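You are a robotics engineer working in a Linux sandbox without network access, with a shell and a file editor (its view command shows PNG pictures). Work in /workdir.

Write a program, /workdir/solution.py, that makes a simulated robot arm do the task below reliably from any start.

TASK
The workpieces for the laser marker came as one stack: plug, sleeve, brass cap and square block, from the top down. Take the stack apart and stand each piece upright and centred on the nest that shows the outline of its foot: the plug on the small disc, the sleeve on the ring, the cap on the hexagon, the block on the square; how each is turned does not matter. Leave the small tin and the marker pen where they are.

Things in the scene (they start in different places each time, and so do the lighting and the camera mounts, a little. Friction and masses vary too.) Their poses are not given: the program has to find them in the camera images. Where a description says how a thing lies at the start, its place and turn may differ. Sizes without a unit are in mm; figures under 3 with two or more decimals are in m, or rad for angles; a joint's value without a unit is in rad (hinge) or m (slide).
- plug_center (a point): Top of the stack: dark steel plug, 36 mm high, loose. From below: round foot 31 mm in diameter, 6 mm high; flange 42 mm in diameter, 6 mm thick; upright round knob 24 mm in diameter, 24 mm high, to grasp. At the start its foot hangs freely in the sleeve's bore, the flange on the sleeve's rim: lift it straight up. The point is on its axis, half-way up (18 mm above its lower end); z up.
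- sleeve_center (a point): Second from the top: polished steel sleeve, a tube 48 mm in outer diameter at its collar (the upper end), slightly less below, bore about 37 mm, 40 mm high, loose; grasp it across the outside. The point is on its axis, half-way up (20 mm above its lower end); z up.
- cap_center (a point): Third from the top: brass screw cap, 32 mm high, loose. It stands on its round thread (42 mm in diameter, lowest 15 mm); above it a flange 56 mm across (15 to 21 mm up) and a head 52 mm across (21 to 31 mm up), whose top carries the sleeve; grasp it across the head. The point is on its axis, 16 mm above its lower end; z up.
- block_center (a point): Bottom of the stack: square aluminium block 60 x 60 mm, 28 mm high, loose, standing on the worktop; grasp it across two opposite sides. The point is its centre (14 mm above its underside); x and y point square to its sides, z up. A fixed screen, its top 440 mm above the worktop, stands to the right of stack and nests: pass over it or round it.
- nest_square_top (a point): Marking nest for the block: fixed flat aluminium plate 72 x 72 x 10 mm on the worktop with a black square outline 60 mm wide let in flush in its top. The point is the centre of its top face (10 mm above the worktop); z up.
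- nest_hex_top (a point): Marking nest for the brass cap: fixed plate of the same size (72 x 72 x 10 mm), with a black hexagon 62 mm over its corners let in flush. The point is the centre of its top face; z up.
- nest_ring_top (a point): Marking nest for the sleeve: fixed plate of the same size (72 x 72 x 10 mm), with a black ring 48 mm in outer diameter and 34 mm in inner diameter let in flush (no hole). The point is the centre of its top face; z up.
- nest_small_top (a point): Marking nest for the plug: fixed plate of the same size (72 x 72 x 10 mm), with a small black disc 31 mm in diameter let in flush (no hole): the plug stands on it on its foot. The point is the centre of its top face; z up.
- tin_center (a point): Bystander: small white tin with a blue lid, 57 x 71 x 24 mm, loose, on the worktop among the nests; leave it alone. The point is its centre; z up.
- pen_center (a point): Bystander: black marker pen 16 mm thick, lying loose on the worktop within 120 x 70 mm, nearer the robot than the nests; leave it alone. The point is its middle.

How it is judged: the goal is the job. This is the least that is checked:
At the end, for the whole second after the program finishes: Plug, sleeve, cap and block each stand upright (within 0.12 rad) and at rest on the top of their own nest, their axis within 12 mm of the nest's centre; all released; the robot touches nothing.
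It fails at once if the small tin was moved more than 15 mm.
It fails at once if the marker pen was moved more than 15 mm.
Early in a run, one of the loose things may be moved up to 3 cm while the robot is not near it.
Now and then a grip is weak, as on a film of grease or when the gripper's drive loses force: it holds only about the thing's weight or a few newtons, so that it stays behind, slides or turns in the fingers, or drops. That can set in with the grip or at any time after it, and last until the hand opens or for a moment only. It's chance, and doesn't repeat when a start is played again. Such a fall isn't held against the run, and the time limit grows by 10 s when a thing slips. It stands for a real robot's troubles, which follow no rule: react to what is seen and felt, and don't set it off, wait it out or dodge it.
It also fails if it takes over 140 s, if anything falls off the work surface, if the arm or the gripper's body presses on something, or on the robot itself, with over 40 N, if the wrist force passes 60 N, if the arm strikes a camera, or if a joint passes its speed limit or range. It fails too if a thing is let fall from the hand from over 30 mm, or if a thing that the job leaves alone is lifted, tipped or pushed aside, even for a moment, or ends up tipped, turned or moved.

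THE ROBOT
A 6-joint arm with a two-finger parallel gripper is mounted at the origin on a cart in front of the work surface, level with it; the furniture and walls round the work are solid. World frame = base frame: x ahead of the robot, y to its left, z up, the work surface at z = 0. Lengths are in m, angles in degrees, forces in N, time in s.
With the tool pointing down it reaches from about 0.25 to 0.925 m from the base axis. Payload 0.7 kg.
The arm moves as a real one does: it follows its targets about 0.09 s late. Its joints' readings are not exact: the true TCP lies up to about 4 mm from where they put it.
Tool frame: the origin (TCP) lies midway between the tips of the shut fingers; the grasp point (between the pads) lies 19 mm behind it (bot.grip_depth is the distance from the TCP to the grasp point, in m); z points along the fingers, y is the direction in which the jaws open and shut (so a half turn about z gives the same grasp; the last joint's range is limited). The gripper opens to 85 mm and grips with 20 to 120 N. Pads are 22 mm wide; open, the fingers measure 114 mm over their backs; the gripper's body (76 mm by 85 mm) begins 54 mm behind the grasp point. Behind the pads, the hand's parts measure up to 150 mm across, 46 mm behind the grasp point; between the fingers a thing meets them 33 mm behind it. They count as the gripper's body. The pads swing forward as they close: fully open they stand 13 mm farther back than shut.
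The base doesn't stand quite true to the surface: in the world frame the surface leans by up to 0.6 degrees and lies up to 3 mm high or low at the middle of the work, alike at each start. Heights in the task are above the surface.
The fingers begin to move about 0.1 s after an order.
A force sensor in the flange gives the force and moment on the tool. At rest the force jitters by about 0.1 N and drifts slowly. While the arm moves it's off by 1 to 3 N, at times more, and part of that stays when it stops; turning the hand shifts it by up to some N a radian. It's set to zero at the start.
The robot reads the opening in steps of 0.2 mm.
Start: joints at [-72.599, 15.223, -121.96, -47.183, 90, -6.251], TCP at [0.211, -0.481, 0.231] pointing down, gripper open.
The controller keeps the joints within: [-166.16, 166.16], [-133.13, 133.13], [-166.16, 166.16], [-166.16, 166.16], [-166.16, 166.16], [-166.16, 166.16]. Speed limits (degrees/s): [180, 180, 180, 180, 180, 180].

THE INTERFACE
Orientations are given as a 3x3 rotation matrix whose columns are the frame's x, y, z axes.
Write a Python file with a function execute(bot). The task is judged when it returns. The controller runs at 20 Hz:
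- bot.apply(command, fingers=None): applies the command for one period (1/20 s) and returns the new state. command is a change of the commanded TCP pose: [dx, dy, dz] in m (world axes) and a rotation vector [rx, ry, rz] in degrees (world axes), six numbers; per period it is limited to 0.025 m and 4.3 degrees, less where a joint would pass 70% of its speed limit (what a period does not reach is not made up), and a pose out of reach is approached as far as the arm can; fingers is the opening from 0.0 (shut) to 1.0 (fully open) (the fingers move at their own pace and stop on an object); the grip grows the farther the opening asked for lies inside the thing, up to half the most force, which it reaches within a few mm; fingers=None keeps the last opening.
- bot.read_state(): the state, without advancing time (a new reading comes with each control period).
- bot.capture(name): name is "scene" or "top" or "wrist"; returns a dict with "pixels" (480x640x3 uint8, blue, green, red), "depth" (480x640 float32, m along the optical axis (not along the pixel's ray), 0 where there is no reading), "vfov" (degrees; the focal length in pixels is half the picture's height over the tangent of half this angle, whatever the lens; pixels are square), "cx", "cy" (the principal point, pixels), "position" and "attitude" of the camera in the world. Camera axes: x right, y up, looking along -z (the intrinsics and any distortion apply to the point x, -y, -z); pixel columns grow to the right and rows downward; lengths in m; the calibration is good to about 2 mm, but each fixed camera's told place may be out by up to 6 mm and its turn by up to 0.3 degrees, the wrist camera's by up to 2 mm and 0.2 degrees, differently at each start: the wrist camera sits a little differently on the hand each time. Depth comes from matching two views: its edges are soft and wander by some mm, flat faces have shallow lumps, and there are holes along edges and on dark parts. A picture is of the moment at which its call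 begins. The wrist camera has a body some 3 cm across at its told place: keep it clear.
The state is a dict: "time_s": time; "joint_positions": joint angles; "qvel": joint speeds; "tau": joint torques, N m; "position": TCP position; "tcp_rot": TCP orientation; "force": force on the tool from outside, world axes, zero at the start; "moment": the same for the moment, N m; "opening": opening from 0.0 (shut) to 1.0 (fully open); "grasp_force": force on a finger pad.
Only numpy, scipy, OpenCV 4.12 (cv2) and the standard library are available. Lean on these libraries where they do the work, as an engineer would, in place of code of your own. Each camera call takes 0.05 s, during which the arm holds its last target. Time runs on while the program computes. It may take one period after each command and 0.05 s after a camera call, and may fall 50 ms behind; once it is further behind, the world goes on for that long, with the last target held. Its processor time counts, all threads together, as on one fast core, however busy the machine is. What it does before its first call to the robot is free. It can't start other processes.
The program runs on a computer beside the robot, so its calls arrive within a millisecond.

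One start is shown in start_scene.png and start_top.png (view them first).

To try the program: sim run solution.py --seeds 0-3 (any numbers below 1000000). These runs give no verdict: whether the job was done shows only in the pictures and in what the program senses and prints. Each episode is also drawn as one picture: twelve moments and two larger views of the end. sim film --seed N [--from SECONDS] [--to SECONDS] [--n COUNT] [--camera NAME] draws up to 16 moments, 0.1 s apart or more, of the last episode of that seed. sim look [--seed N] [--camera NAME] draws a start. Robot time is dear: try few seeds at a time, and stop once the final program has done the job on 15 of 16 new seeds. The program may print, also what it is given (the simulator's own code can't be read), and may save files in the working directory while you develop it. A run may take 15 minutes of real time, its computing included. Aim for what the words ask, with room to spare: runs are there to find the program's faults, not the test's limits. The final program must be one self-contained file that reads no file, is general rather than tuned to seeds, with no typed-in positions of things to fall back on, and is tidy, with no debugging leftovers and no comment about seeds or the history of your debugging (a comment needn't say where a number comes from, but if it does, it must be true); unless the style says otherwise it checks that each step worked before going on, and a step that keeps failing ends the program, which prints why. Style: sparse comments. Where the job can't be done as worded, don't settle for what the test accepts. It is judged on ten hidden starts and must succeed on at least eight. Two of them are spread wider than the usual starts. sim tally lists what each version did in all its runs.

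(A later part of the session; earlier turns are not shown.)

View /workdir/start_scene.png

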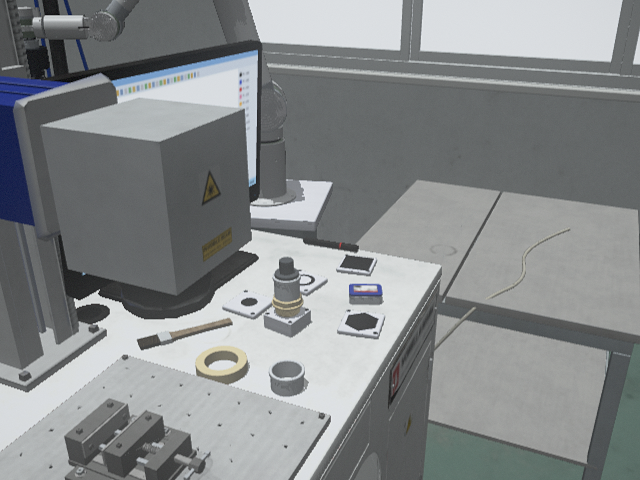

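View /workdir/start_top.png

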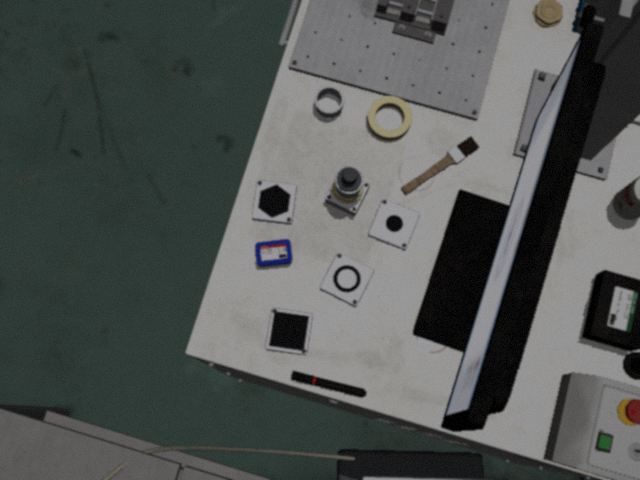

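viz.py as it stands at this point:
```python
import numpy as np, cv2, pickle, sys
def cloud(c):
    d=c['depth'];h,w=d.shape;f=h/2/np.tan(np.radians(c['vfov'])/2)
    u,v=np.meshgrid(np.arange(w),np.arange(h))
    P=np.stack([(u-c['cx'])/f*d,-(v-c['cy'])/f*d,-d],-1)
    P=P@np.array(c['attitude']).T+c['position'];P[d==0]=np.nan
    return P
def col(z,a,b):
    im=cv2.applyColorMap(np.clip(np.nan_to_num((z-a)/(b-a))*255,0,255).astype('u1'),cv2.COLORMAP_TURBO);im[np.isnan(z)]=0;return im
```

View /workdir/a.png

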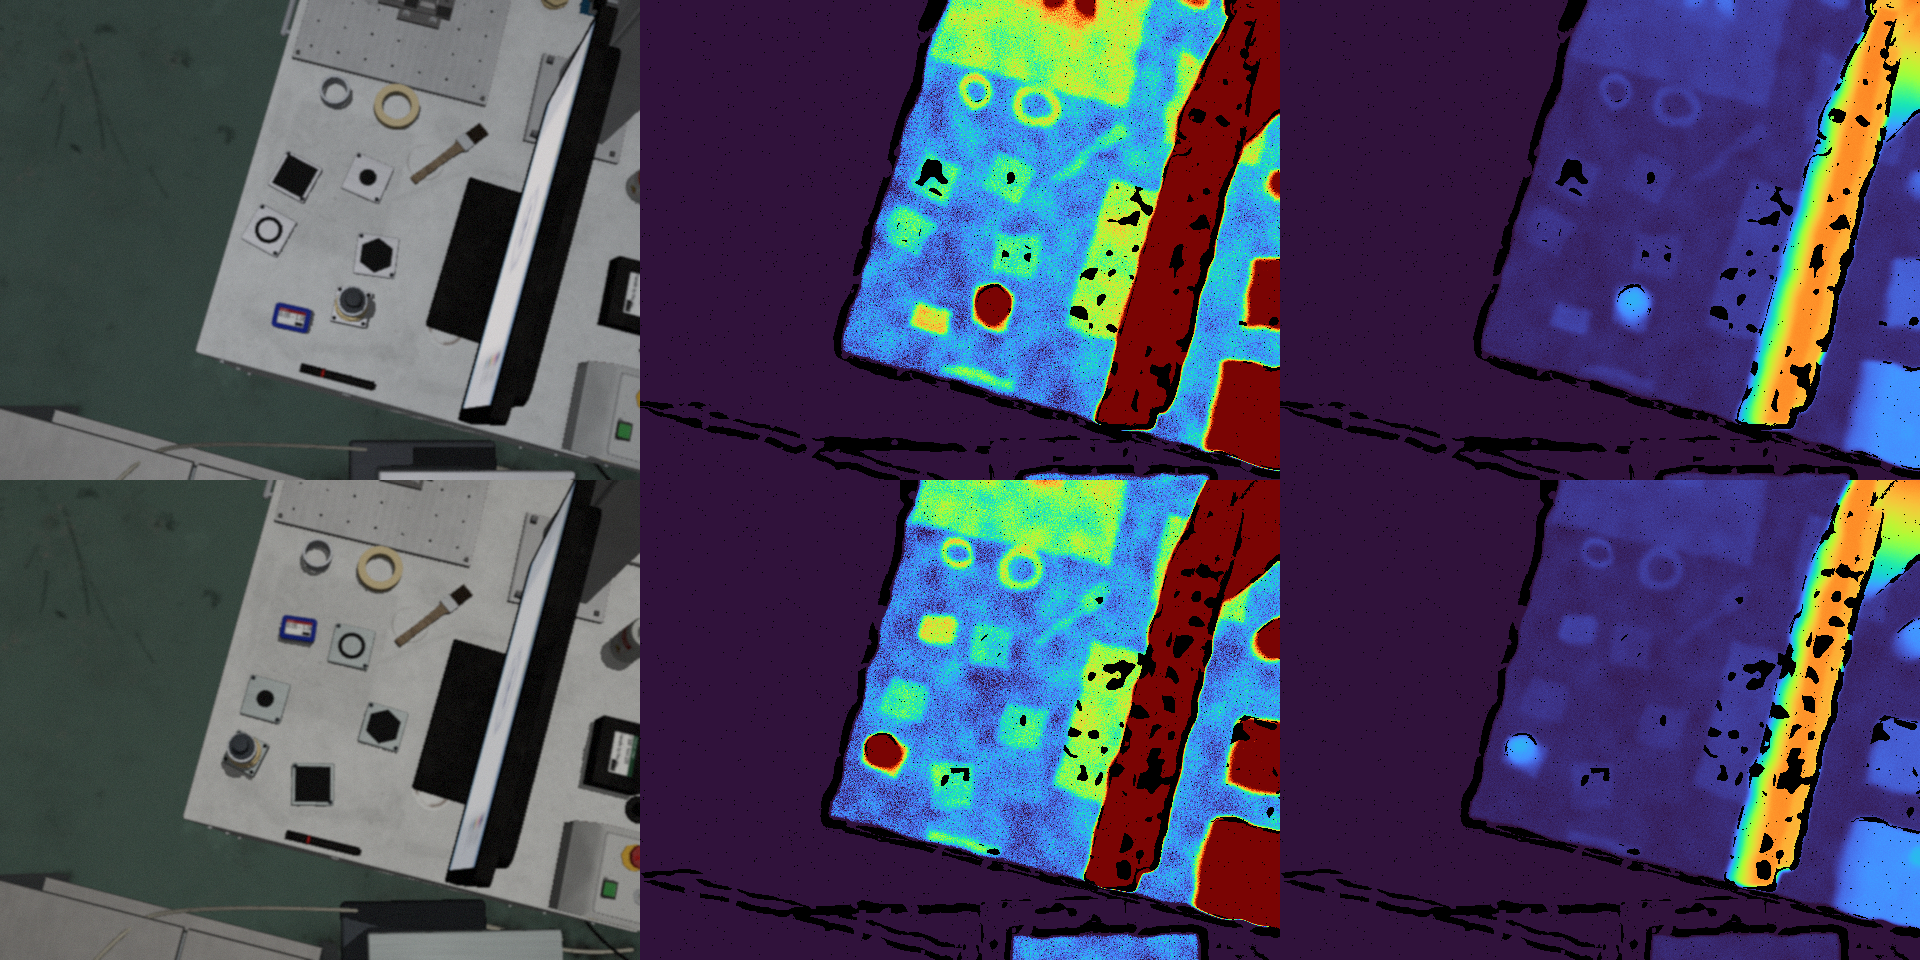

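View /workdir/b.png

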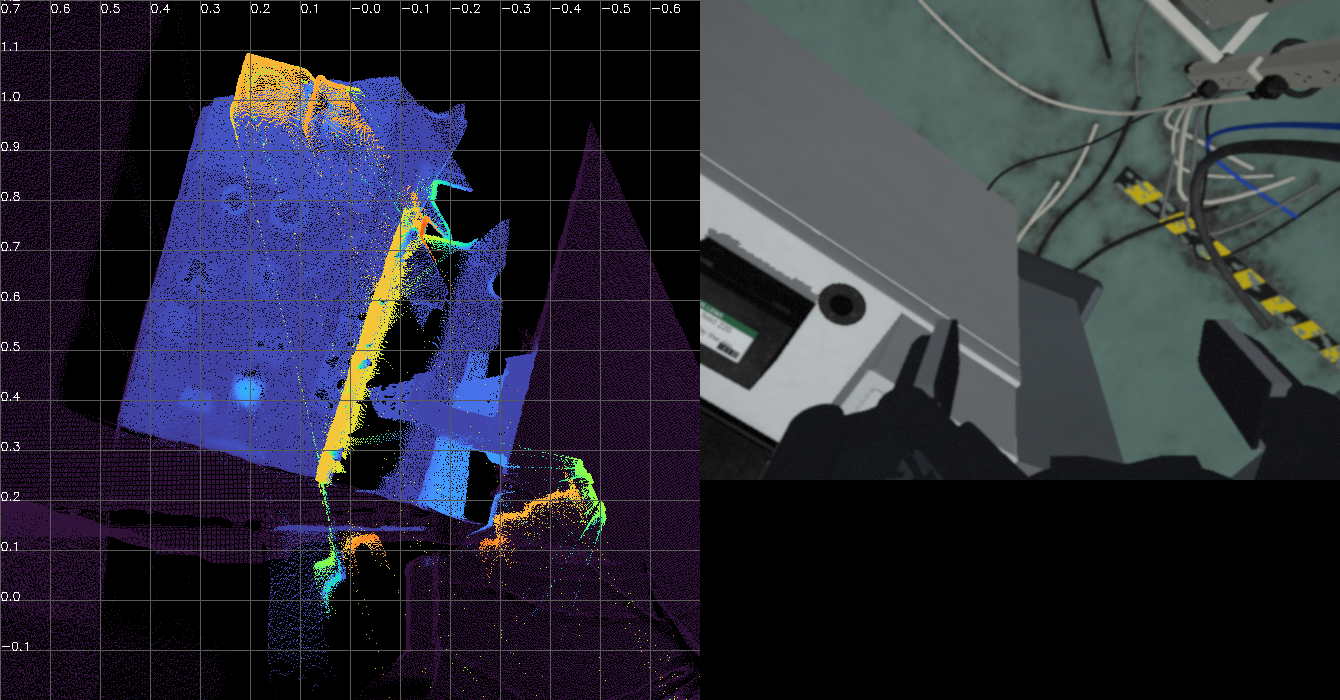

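```bash
cd /workdir; sim look --seed 2; sim look --seed 2 --camera foo; for s in 3 4 5 6 7 8 9 10; do sim look --seed $s --camera top; done; ls pics . ; sim film --help
```

```text
picture: /workdir/pics/look_1.png
picture: /workdir/pics/look_3.png
picture: /workdir/pics/look_4.png
picture: /workdir/pics/look_5.png
picture: /workdir/pics/look_6.png
picture: /workdir/pics/look_7.png
picture: /workdir/pics/look_8.png
picture: /workdir/pics/look_9.png
picture: /workdir/pics/look_10.png
.:
a.png
b.png
d
pics
probe.py
start_scene.png
start_top.png
v1.py
viz.py

pics:
look_1.png
look_10.png
look_3.png
look_4.png
look_5.png
look_6.png
look_7.png
look_8.png
look_9.png
usage: sim film [-h] [--seed SEED] [--from START] [--to STOP] [--n N]
                [--camera CAMERA]

options:
  -h, --help       show this help message and exit
  --seed SEED
  --from START
  --to STOP
  --n N
  --camera CAMERA
refused: cameras: scene, top, wrist
```

```bash
cd /workdir; python3 -c "
import cv2,numpy as np
ims=[cv2.imread(f'pics/look_{i}.png') for i in range(3,11)];print(ims[0].shape)
ims=[i[:,150:560] for i in ims]
cv2.imwrite('a.png',np.vstack([np.hstack(ims[:4]),np.hstack(ims[4:])]))"
```

View /workdir/a.png

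View /workdir/pics/look_1.png

```text
(480, 640, 3)
```

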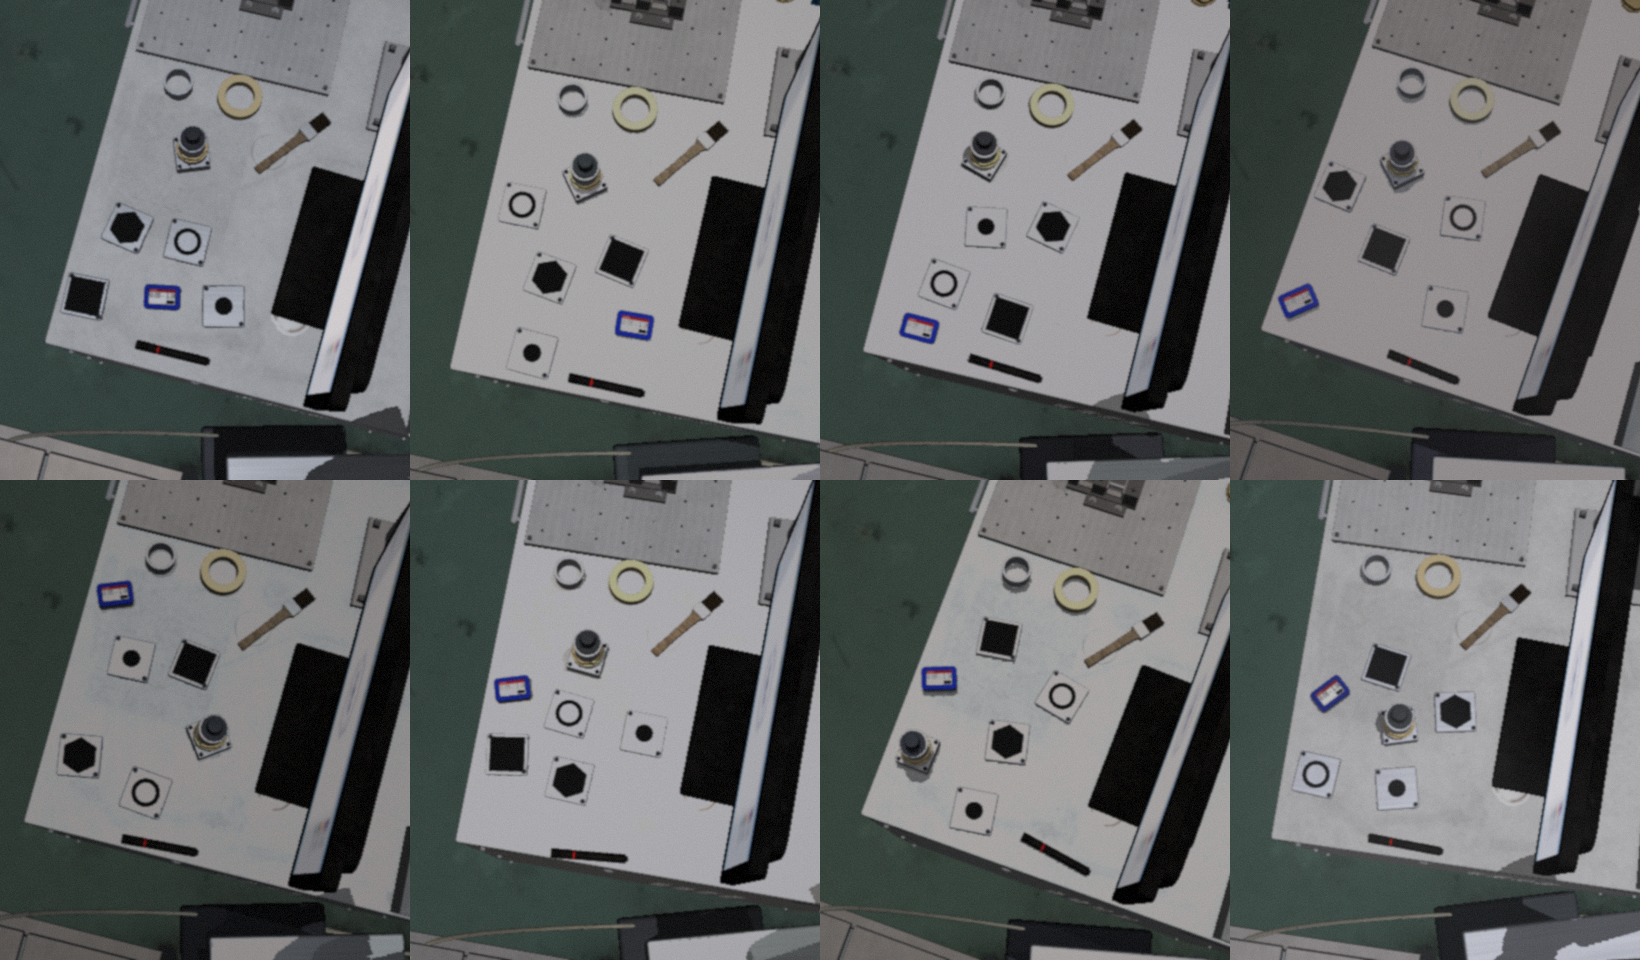

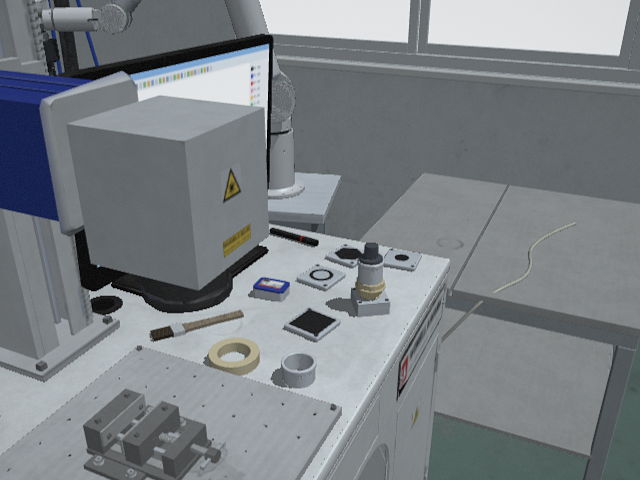

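```bash
cd /workdir; cat > probe2.py <<'E'
import numpy as np, pickle, os, cv2
from scipy.spatial.transform import Rotation as Ro
def cloud(c):
    d=c['depth'];h,w=d.shape;f=h/2/np.tan(np.radians(c['vfov'])/2)
    u,v=np.meshgrid(np.arange(w),np.arange(h))
    P=np.stack([(u-c['cx'])/f*d,-(v-c['cy'])/f*d,-d],-1)
    P=P@np.array(c['attitude']).T+c['position'];P[d==0]=np.nan
    return P
def down(y):
    c,s=np.cos(np.radians(y)),np.sin(np.radians(y));return np.array([[c,s,0],[s,-c,0],[0,0,-1.]])
def execute(bot):
    log=[];caps=[]
    s=bot.read_state();P=s['position'].copy();R=s['tcp_rot'].copy()
    def step(p,r,f=None):
        nonlocal P,R
        st=bot.apply(np.r_[p-P,Ro.from_matrix(r@R.T).as_rotvec(degrees=True)],f);P,R=p,r;st=dict(st);st['cmd']=p;log.append(st)
    def move(p,r,T):
        p0,r0=P.copy(),R.copy();rv=Ro.from_matrix(r@r0.T).as_rotvec();n=int(T*20)
        for i in range(1,n+1):
            t=i/n;t=t*t*(3-2*t);step(p0+(np.array(p)-p0)*t,Ro.from_rotvec(rv*t).as_matrix()@r0)
    def cap(n):
        for i in range(8):step(P,R)
        c=bot.capture(n);c['name']=n;c['s']=bot.read_state();caps.append(c);return c
    Q=cloud(cap('top')).reshape(-1,3)
    Q=Q[(Q[:,2]>.09)&(Q[:,2]<.15)&(Q[:,1]>.14)&(Q[:,0]>.3)&(Q[:,0]<.8)]
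    xy=np.median(Q,0)[:2];print(xy)
    a0=np.arctan2(P[1],P[0]);a1=np.radians(30)
    move([.5*np.cos(a0),.5*np.sin(a0),.53],down(np.degrees(a0)),2)
    for i in range(1,61):
        t=i/60;t=t*t*(3-2*t);a=a0+(a1-a0)*t;step(np.array([.5*np.cos(a),.5*np.sin(a),.53]),down(np.degrees(a)))
    cap('scene');cap('top')
    move([.52,.29,.33],down(30),1.5);cap('wrist');cap('scene');cap('top')
    for z,y in((.25,30),(.17,30),(.17,-50),(.17,110)):
        move([*xy,z],down(y),2);cap('wrist');cap('scene')
    cap('top')
    pickle.dump((log,caps),open(f'/workdir/d/e_{xy[0]:.3f}.pkl','wb'))
E
sim run probe2.py --seeds 1; ls d pics
```

```text
seed 1: ran (22.61 s, 0.06 s of it while the program computed)
  peaks (forces smoothed over 0.04 s; joint_speed as a share of its limit): {'wrist_N': 0.83, 'joint_speed': 0.47}
  printed:
    [0.43887979 0.36511697]
seed 1 drawn, picture: /workdir/pics/film_3_1.png
1 run
d:
e_0.439.pkl
p0_854.pkl
p1_853.pkl

pics:
film_3_1.png
look_1.png
look_10.png
look_3.png
look_4.png
look_5.png
look_6.png
look_7.png
look_8.png
look_9.png
```

```bash
cd /workdir; cat > v2.py <<'E'
from viz import *
log,caps=pickle.load(open('d/e_0.439.pkl','rb'))
W=[c for c in caps if c['name']=='wrist']
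rows=[np.hstack([c['pixels'],col(cloud(c)[...,2],-.01,.14),col(cloud(c)[...,2],-.01,.02)]) for c in W[:4]]
cv2.imwrite('a.png',np.vstack(rows))
S=[c['pixels'] for c in caps if c['name']!='wrist']
print(len(S));S=S[1:]
cv2.imwrite('b.png',np.vstack([np.hstack(S[i:i+3]) for i in (0,3,6)]))
for c in caps: print(c['name'],c['s']['joint_positions'].round(1),c['s']['position'].round(4),c['s']['force'].round(2))
E
python3 v2.py
```

View /workdir/a.png

View /workdir/b.png

View /workdir/pics/film_3_1.png

```text
10
top [ -72.6   15.3 -122.   -47.2   90.    -6.3] [ 0.2105 -0.4806  0.2308] [-0.02  0.04  0.34]
scene [ 23.4  -1.7 -86.5   5.1  90.   -6.6] [0.4332 0.2496 0.5309] [1.14 7.57 0.05]
top [ 23.4  -1.7 -86.5   5.1  90.   -6.6] [0.4332 0.2496 0.5309] [ 1.03  7.29 -0.3 ]
wrist [  23.6   14.8 -101.8  -26.7   90.    -6.4] [0.5201 0.2897 0.331 ] [0.99 7.15 0.95]
scene [  23.6   14.8 -101.8  -26.7   90.    -6.4] [0.52   0.2897 0.3304] [1.07 7.51 0.64]
top [  23.6   14.8 -101.8  -26.7   90.    -6.4] [0.52   0.2897 0.3302] [0.7  7.81 0.52]
wrist [  34.    18.  -113.3  -41.4   90.     4. ] [0.439  0.3649 0.2505] [ 1.11  6.74 -0.1 ]
scene [  34.    18.  -113.3  -41.4   90.     4. ] [0.439  0.3649 0.2505] [ 0.98  6.75 -0.23]
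wrist [  34.    26.2 -118.9  -55.2   90.     4. ] [0.439  0.3649 0.1705] [0.88 7.88 0.55]
scene [  34.    26.2 -118.9  -55.2   90.     4. ] [0.439  0.3649 0.1705] [1.   7.82 0.51]
wrist [  34.    26.2 -118.9  -55.1   89.9   84. ] [0.4388 0.3644 0.1702] [1.27 1.65 0.71]
scene [  34.    26.2 -118.9  -55.    89.9   84. ] [0.4387 0.3643 0.1701] [1.39 1.76 0.21]
wrist [  34.    26.2 -118.9  -55.    90.   -51.9] [0.4384 0.3647 0.1701] [-3.5   8.9  -0.13]
scene [  34.    26.2 -118.9  -55.1   90.1  -51.9] [0.4386 0.3649 0.1703] [-3.49  8.25  0.43]
top [  34.    26.2 -118.9  -55.1   90.1  -51.9] [0.4387 0.365  0.1703] [-3.13  8.31  0.36]
```

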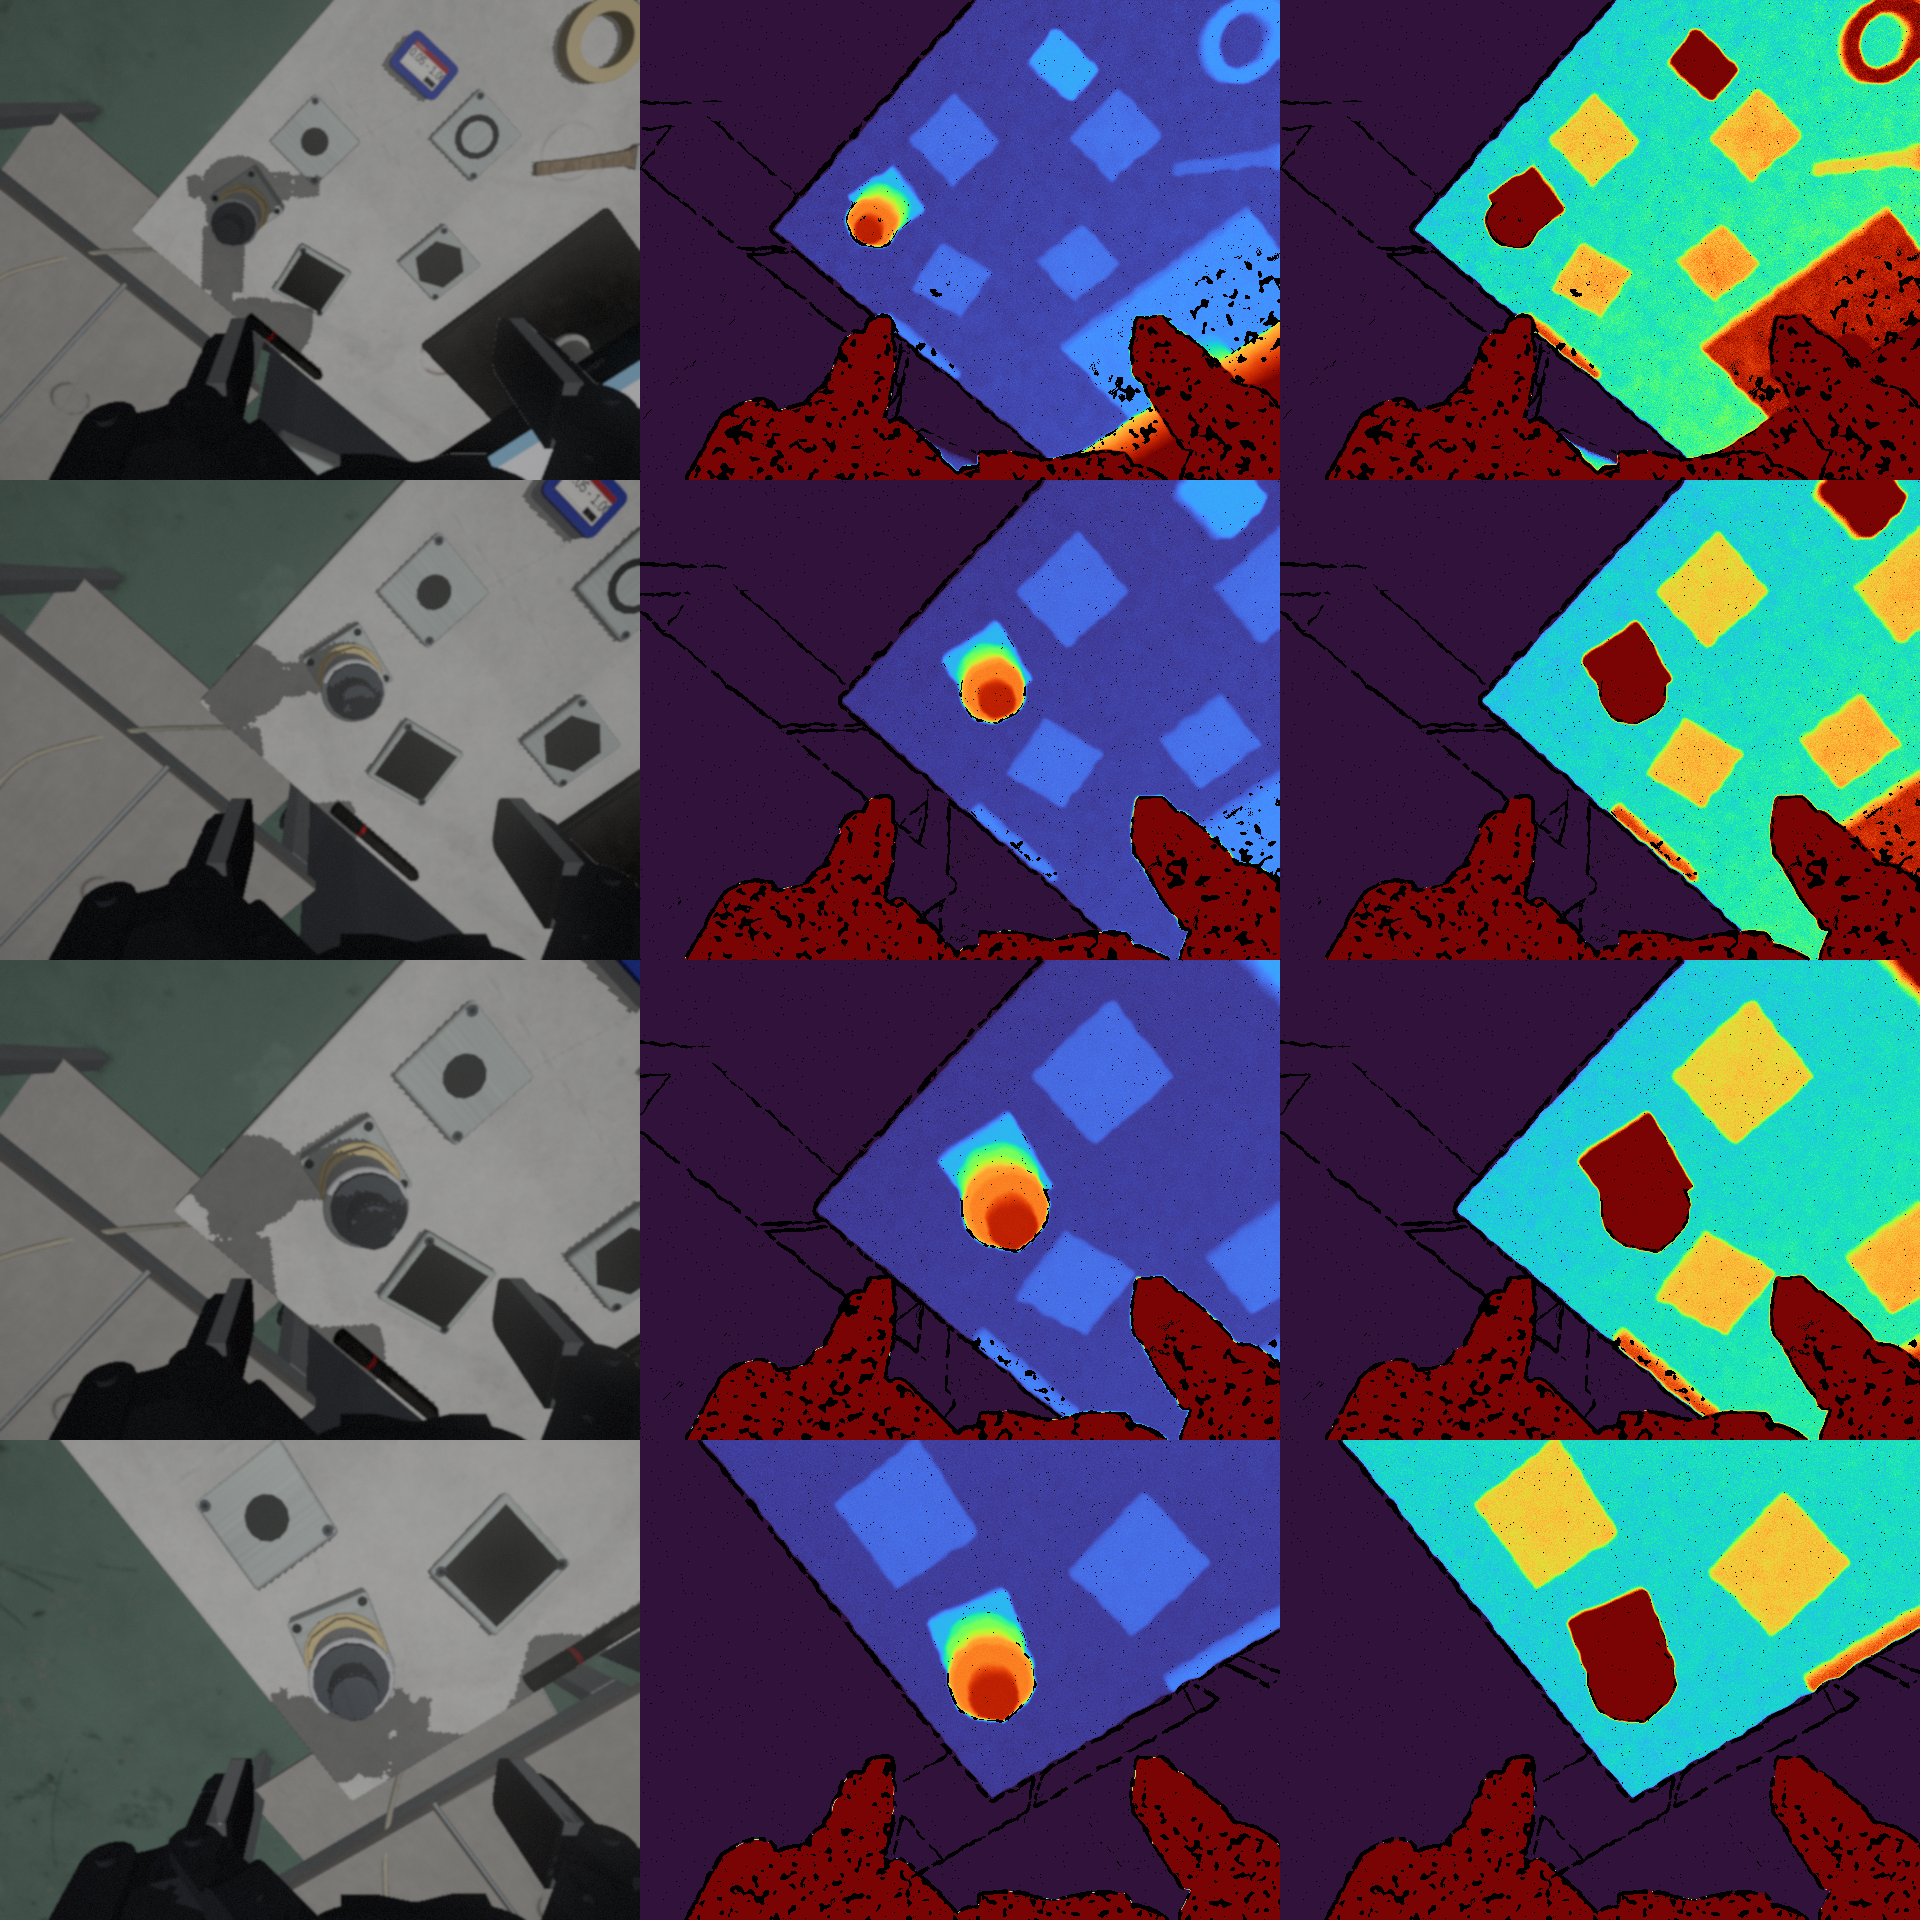

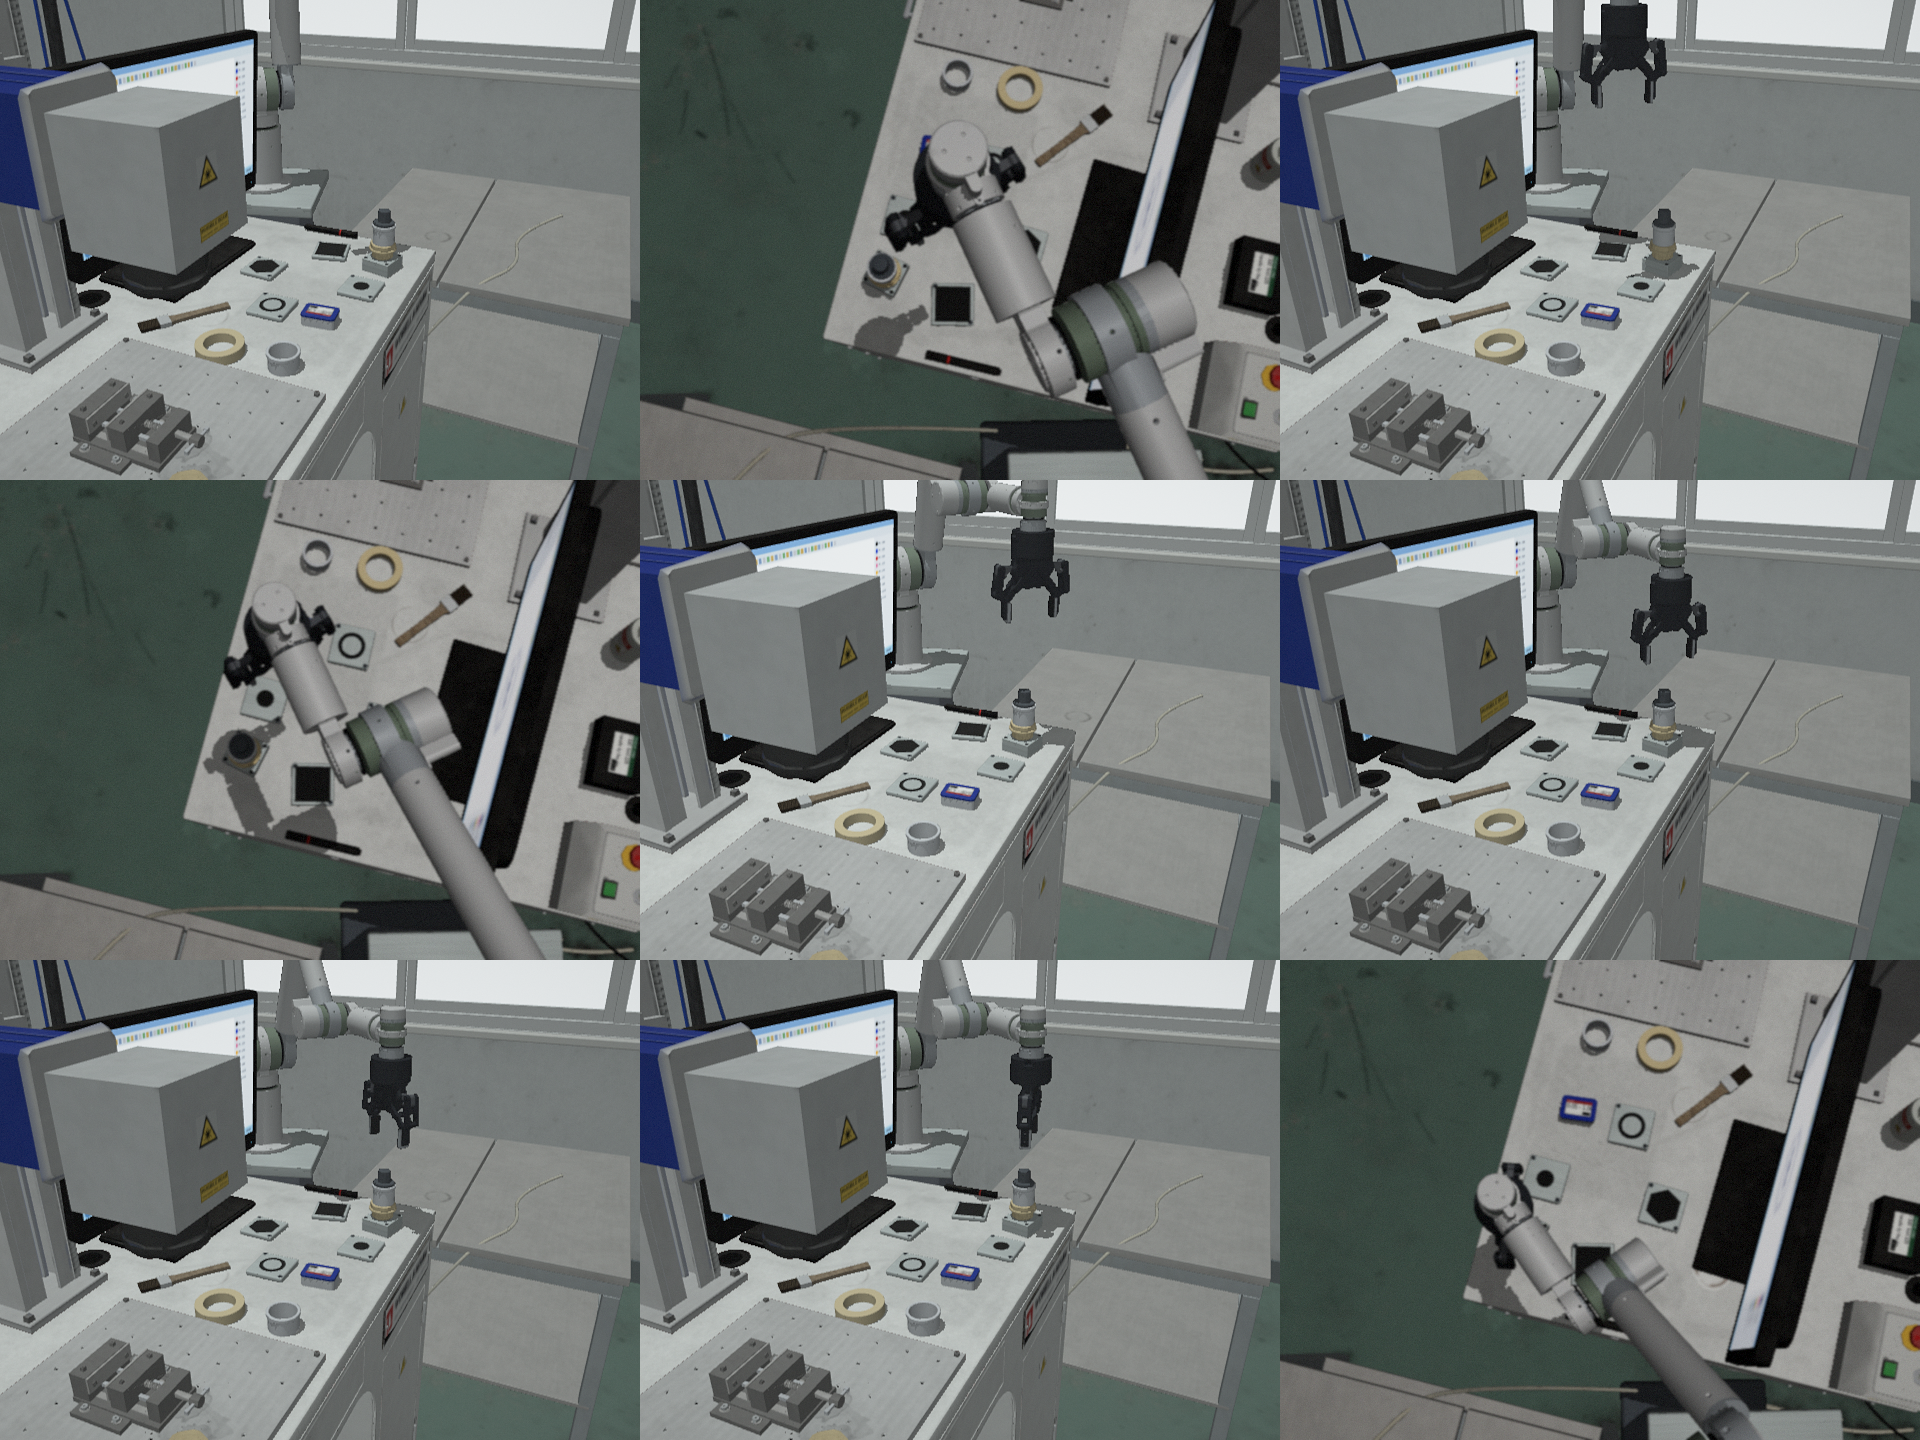

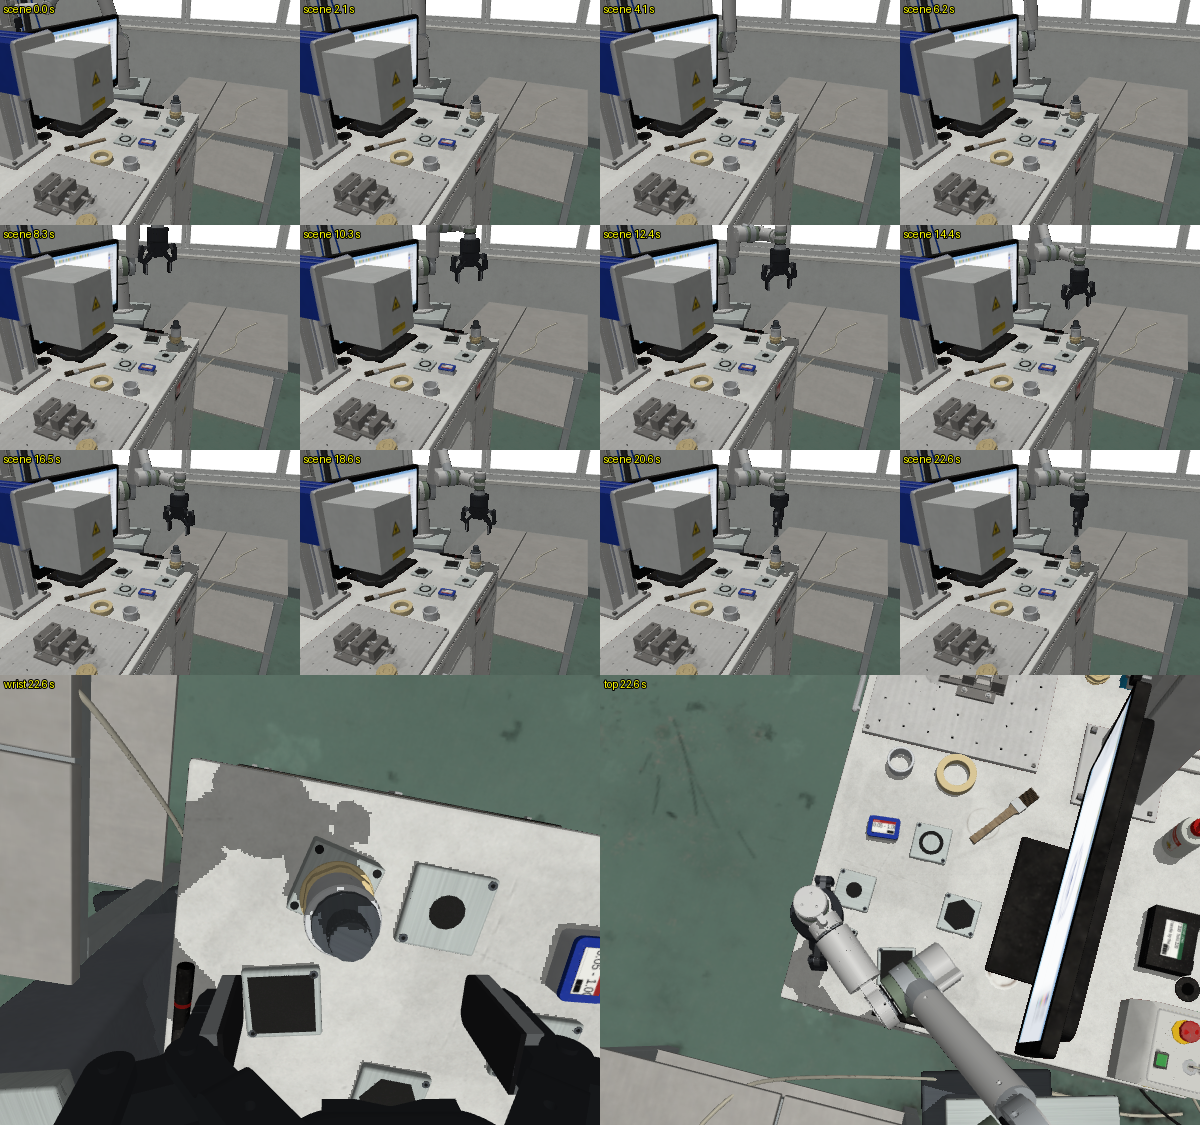

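```bash
cd /workdir; cat > v3.py <<'E'
from viz import *
from scipy.optimize import least_squares
log,caps=pickle.load(open('d/e_0.439.pkl','rb'))
q=np.radians([l['joint_positions'] for l in log]);p=np.array([l['position'] for l in log]);Z=np.array([l['tcp_rot'][:,2] for l in log])
def fk(x,q,Z):
    h,a2,a3,d5,d4,L,r0=x
    b=q[:,1];c=b-q[:,2];e=c+q[:,3]
    r=r0+a2*np.sin(b)+a3*np.sin(c)+d5*np.sin(e);z=h+a2*np.cos(b)+a3*np.cos(c)+d5*np.cos(e)
    return np.c_[r*np.cos(q[:,0])-d4*np.sin(q[:,0]),r*np.sin(q[:,0])+d4*np.cos(q[:,0]),z]+L*Z
r=least_squares(lambda x:(fk(x,q,Z)-p).ravel(),[.2,.4,.4,.1,.05,.25,0]);print(r.x.round(4),np.abs(r.fun).max())
import itertools
ims=[]
for c in caps:
    if c['name']=='wrist':continue
    P=cloud(c).reshape(-1,3);P=P[np.isfinite(P[:,0])]
    q1=np.radians(c['s']['joint_positions'][0])
    if q1<0 or (c['name']=='scene' and len(ims)!=2):continue
    A=P@np.array([[np.cos(q1),-np.sin(q1),0],[np.sin(q1),np.cos(q1),0],[0,0,1]])
    A=A[A[:,2]>.2]
    H=np.full((400,700),np.nan);i=((.2-A[:,1])/.001).astype(int);j=(A[:,0]/.001).astype(int);m=(i>=0)&(i<400)&(j>=0)&(j<700)
    np.fmax.at(H,(i[m],j[m]),A[m,2]);im=cv2.dilate(col(H,.3,.9),np.ones((2,2)))
    S=np.full((400,700),np.nan);i=((1-A[:,2])/.002).astype(int);j=(A[:,0]/.002).astype(int);m=(i>=0)&(i<400)&(j>=0)&(j<700)&(abs(A[:,1])<.12)
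    np.fmax.at(S,(i[m],j[m]),A[m,1]);s=col(S,-.12,.12)
    x=r.x;qq=np.radians(c['s']['joint_positions']);pts=np.cumsum([[x[6],x[0]]]+[[l*np.sin(a),l*np.cos(a)] for l,a in zip(x[1:4],[qq[1],qq[1]-qq[2],qq[1]-qq[2]+qq[3]])],0);print(pts.round(3))
    cv2.polylines(s,[np.c_[pts[:,0]/.002,(1-pts[:,1])/.002].astype(int)],False,(255,255,255))
    for k in range(0,700,50):
        for I in(im,s):cv2.line(I,(k,0),(k,699),(90,90,90));cv2.line(I,(0,k),(699,k),(90,90,90))
        cv2.putText(im,'%.2f'%(k*.001),(k,12),0,.4,(255,255,255));cv2.putText(im,'%.2f'%(.2-k*.001),(0,k),0,.4,(255,255,255))
        cv2.putText(s,'%.2f'%(k*.002),(k,12),0,.4,(255,255,255));cv2.putText(s,'%.2f'%(1-k*.002),(0,k),0,.4,(255,255,255))
    ims.append(np.hstack([im,s]))
cv2.imwrite('a.png',np.vstack(ims))
# screen
import glob
for f in glob.glob('d/p*'):
  o=pickle.load(open(f,'rb'))
  for n in('top','scene'):
    P=cloud(o[n]).reshape(-1,3);P=P[(P[:,2]>.1)&(P[:,0]>.2)&(P[:,0]<.75)&(P[:,1]<.13)&(P[:,1]>-.13)]
    T=P[(P[:,2]>.3)&(P[:,2]<.4)&(P[:,0]>.3)&(P[:,0]<.6)]
    u=np.array([np.cos(-.28),np.sin(-.28)]);nn=np.array([-u[1],u[0]])
    print(f,n)
    for z in np.arange(.12,.47,.04):
        S=P[(abs(P[:,2]-z)<.02)];a=S[:,:2]@u;b=S[:,:2]@nn
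        if len(S)>50:print('  %.2f'%z,np.percentile(a[b>.1],[.5,3]).round(3) if (b>.1).any() else 0,[np.percentile(b[abs(a-k)<.04],[50,95]).round(3) for k in(.27,.45,.6) if (abs(a-k)<.04).any()])
E
python3 v3.py
```

View /workdir/a.png

```text
[0.2548 0.4607 0.3438 0.1672 0.0572 0.2158 0.    ] 3.3306690738754696e-16
[[ 0.     0.255]
 [-0.013  0.715]
 [ 0.329  0.746]
 [ 0.496  0.747]]
[[0.    0.255]
 [0.118 0.7  ]
 [0.425 0.546]
 [0.592 0.546]]
[[0.    0.255]
 [0.142 0.693]
 [0.4   0.466]
 [0.568 0.466]]
[[0.    0.255]
 [0.204 0.668]
 [0.4   0.386]
 [0.568 0.386]]
d/p1_853.pkl top
  0.12 [0.209 0.218] [array([0.114, 0.116]), array([0.104, 0.105]), array([0.101, 0.104])]
  0.16 [0.205 0.213] [array([0.117, 0.119]), array([0.107, 0.109]), array([0.104, 0.108])]
  0.20 [0.205 0.214] [array([0.121, 0.122]), array([0.112, 0.114]), array([0.108, 0.112])]
  0.24 [0.204 0.212] [array([0.124, 0.125]), array([0.115, 0.117]), array([0.112, 0.115])]
  0.28 [0.204 0.212] [array([0.127, 0.128]), array([0.118, 0.12 ]), array([0.115, 0.118])]
  0.32 [0.203 0.211] [array([0.129, 0.131]), array([0.121, 0.123]), array([0.117, 0.12 ])]
  0.36 [0.204 0.211] [array([0.131, 0.133]), array([0.124, 0.126]), array([0.12 , 0.124])]
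  0.40 [0.205 0.212] [array([0.105, 0.135]), array([0.099, 0.128]), array([0.094, 0.126])]
  0.44 [0.209 0.233] [array([0.125, 0.135]), array([0.118, 0.128]), array([0.113, 0.124])]
d/p1_853.pkl scene
  0.12 [0.2   0.201] [array([0.117, 0.13 ]), array([0.252, 0.264])]
  0.16 [0.202 0.211] [array([0.12 , 0.134])]
  0.20 [0.198 0.205] [array([0.12 , 0.136])]
  0.24 [0.195 0.202] [array([0.119, 0.132]), array([0.221, 0.221])]
  0.28 [0.206 0.21 ] [array([0.12 , 0.134]), array([0.226, 0.242])]
  0.32 [0.21  0.223] [array([0.124, 0.128]), array([0.213, 0.237])]
  0.36 [0.209 0.233] [array([0.125, 0.13 ]), array([0.122, 0.128]), array([0.126, 0.126])]
  0.40 [0.205 0.248] [array([0.133, 0.136]), array([0.125, 0.127]), array([0.12 , 0.124])]
  0.44 [0.217 0.24 ] [array([0.126, 0.134]), array([0.123, 0.128]), array([0.118, 0.123])]
d/p0_854.pkl top
  0.12 [0.213 0.218] [array([0.108, 0.112]), array([0.102, 0.105]), array([0.096, 0.099])]
  0.16 [0.212 0.219] [array([0.111, 0.115]), array([0.106, 0.108]), array([0.1  , 0.103])]
  0.20 [0.211 0.218] [array([0.114, 0.117]), array([0.108, 0.11 ]), array([0.104, 0.106])]
  0.24 [0.211 0.219] [array([0.118, 0.12 ]), array([0.111, 0.113]), array([0.106, 0.11 ])]
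  0.28 [0.211 0.221] [array([0.121, 0.123]), array([0.115, 0.117]), array([0.108, 0.112])]
  0.32 [0.21  0.219] [array([0.125, 0.127]), array([0.118, 0.12 ]), array([0.111, 0.113])]
  0.36 [0.211 0.219] [array([0.127, 0.13 ]), array([0.122, 0.124]), array([0.115, 0.117])]
  0.40 [0.211 0.216] [array([0.104, 0.133]), array([0.095, 0.126]), array([0.087, 0.12 ])]
  0.44 [0.215 0.228] [array([0.122, 0.131]), array([0.116, 0.126]), array([0.11, 0.12])]
d/p0_854.pkl scene
  0.12 [0.224 0.226] [array([0.125, 0.125])]
  0.16 [0.182 0.185] []
  0.20 [0.19 0.19] [array([0.129, 0.141])]
  0.24 [0.182 0.182] [array([0.137, 0.153])]
  0.28 [0.179 0.181] [array([0.139, 0.161])]
  0.32 [0.193 0.195] [array([0.127, 0.139]), array([0.245, 0.263])]
  0.36 [0.195 0.218] [array([0.128, 0.131]), array([0.124, 0.141])]
  0.40 [0.213 0.235] [array([0.129, 0.133]), array([0.124, 0.127]), array([0.121, 0.138])]
  0.44 [0.212 0.236] [array([0.131, 0.134]), array([0.125, 0.129]), array([0.119, 0.123])]
```

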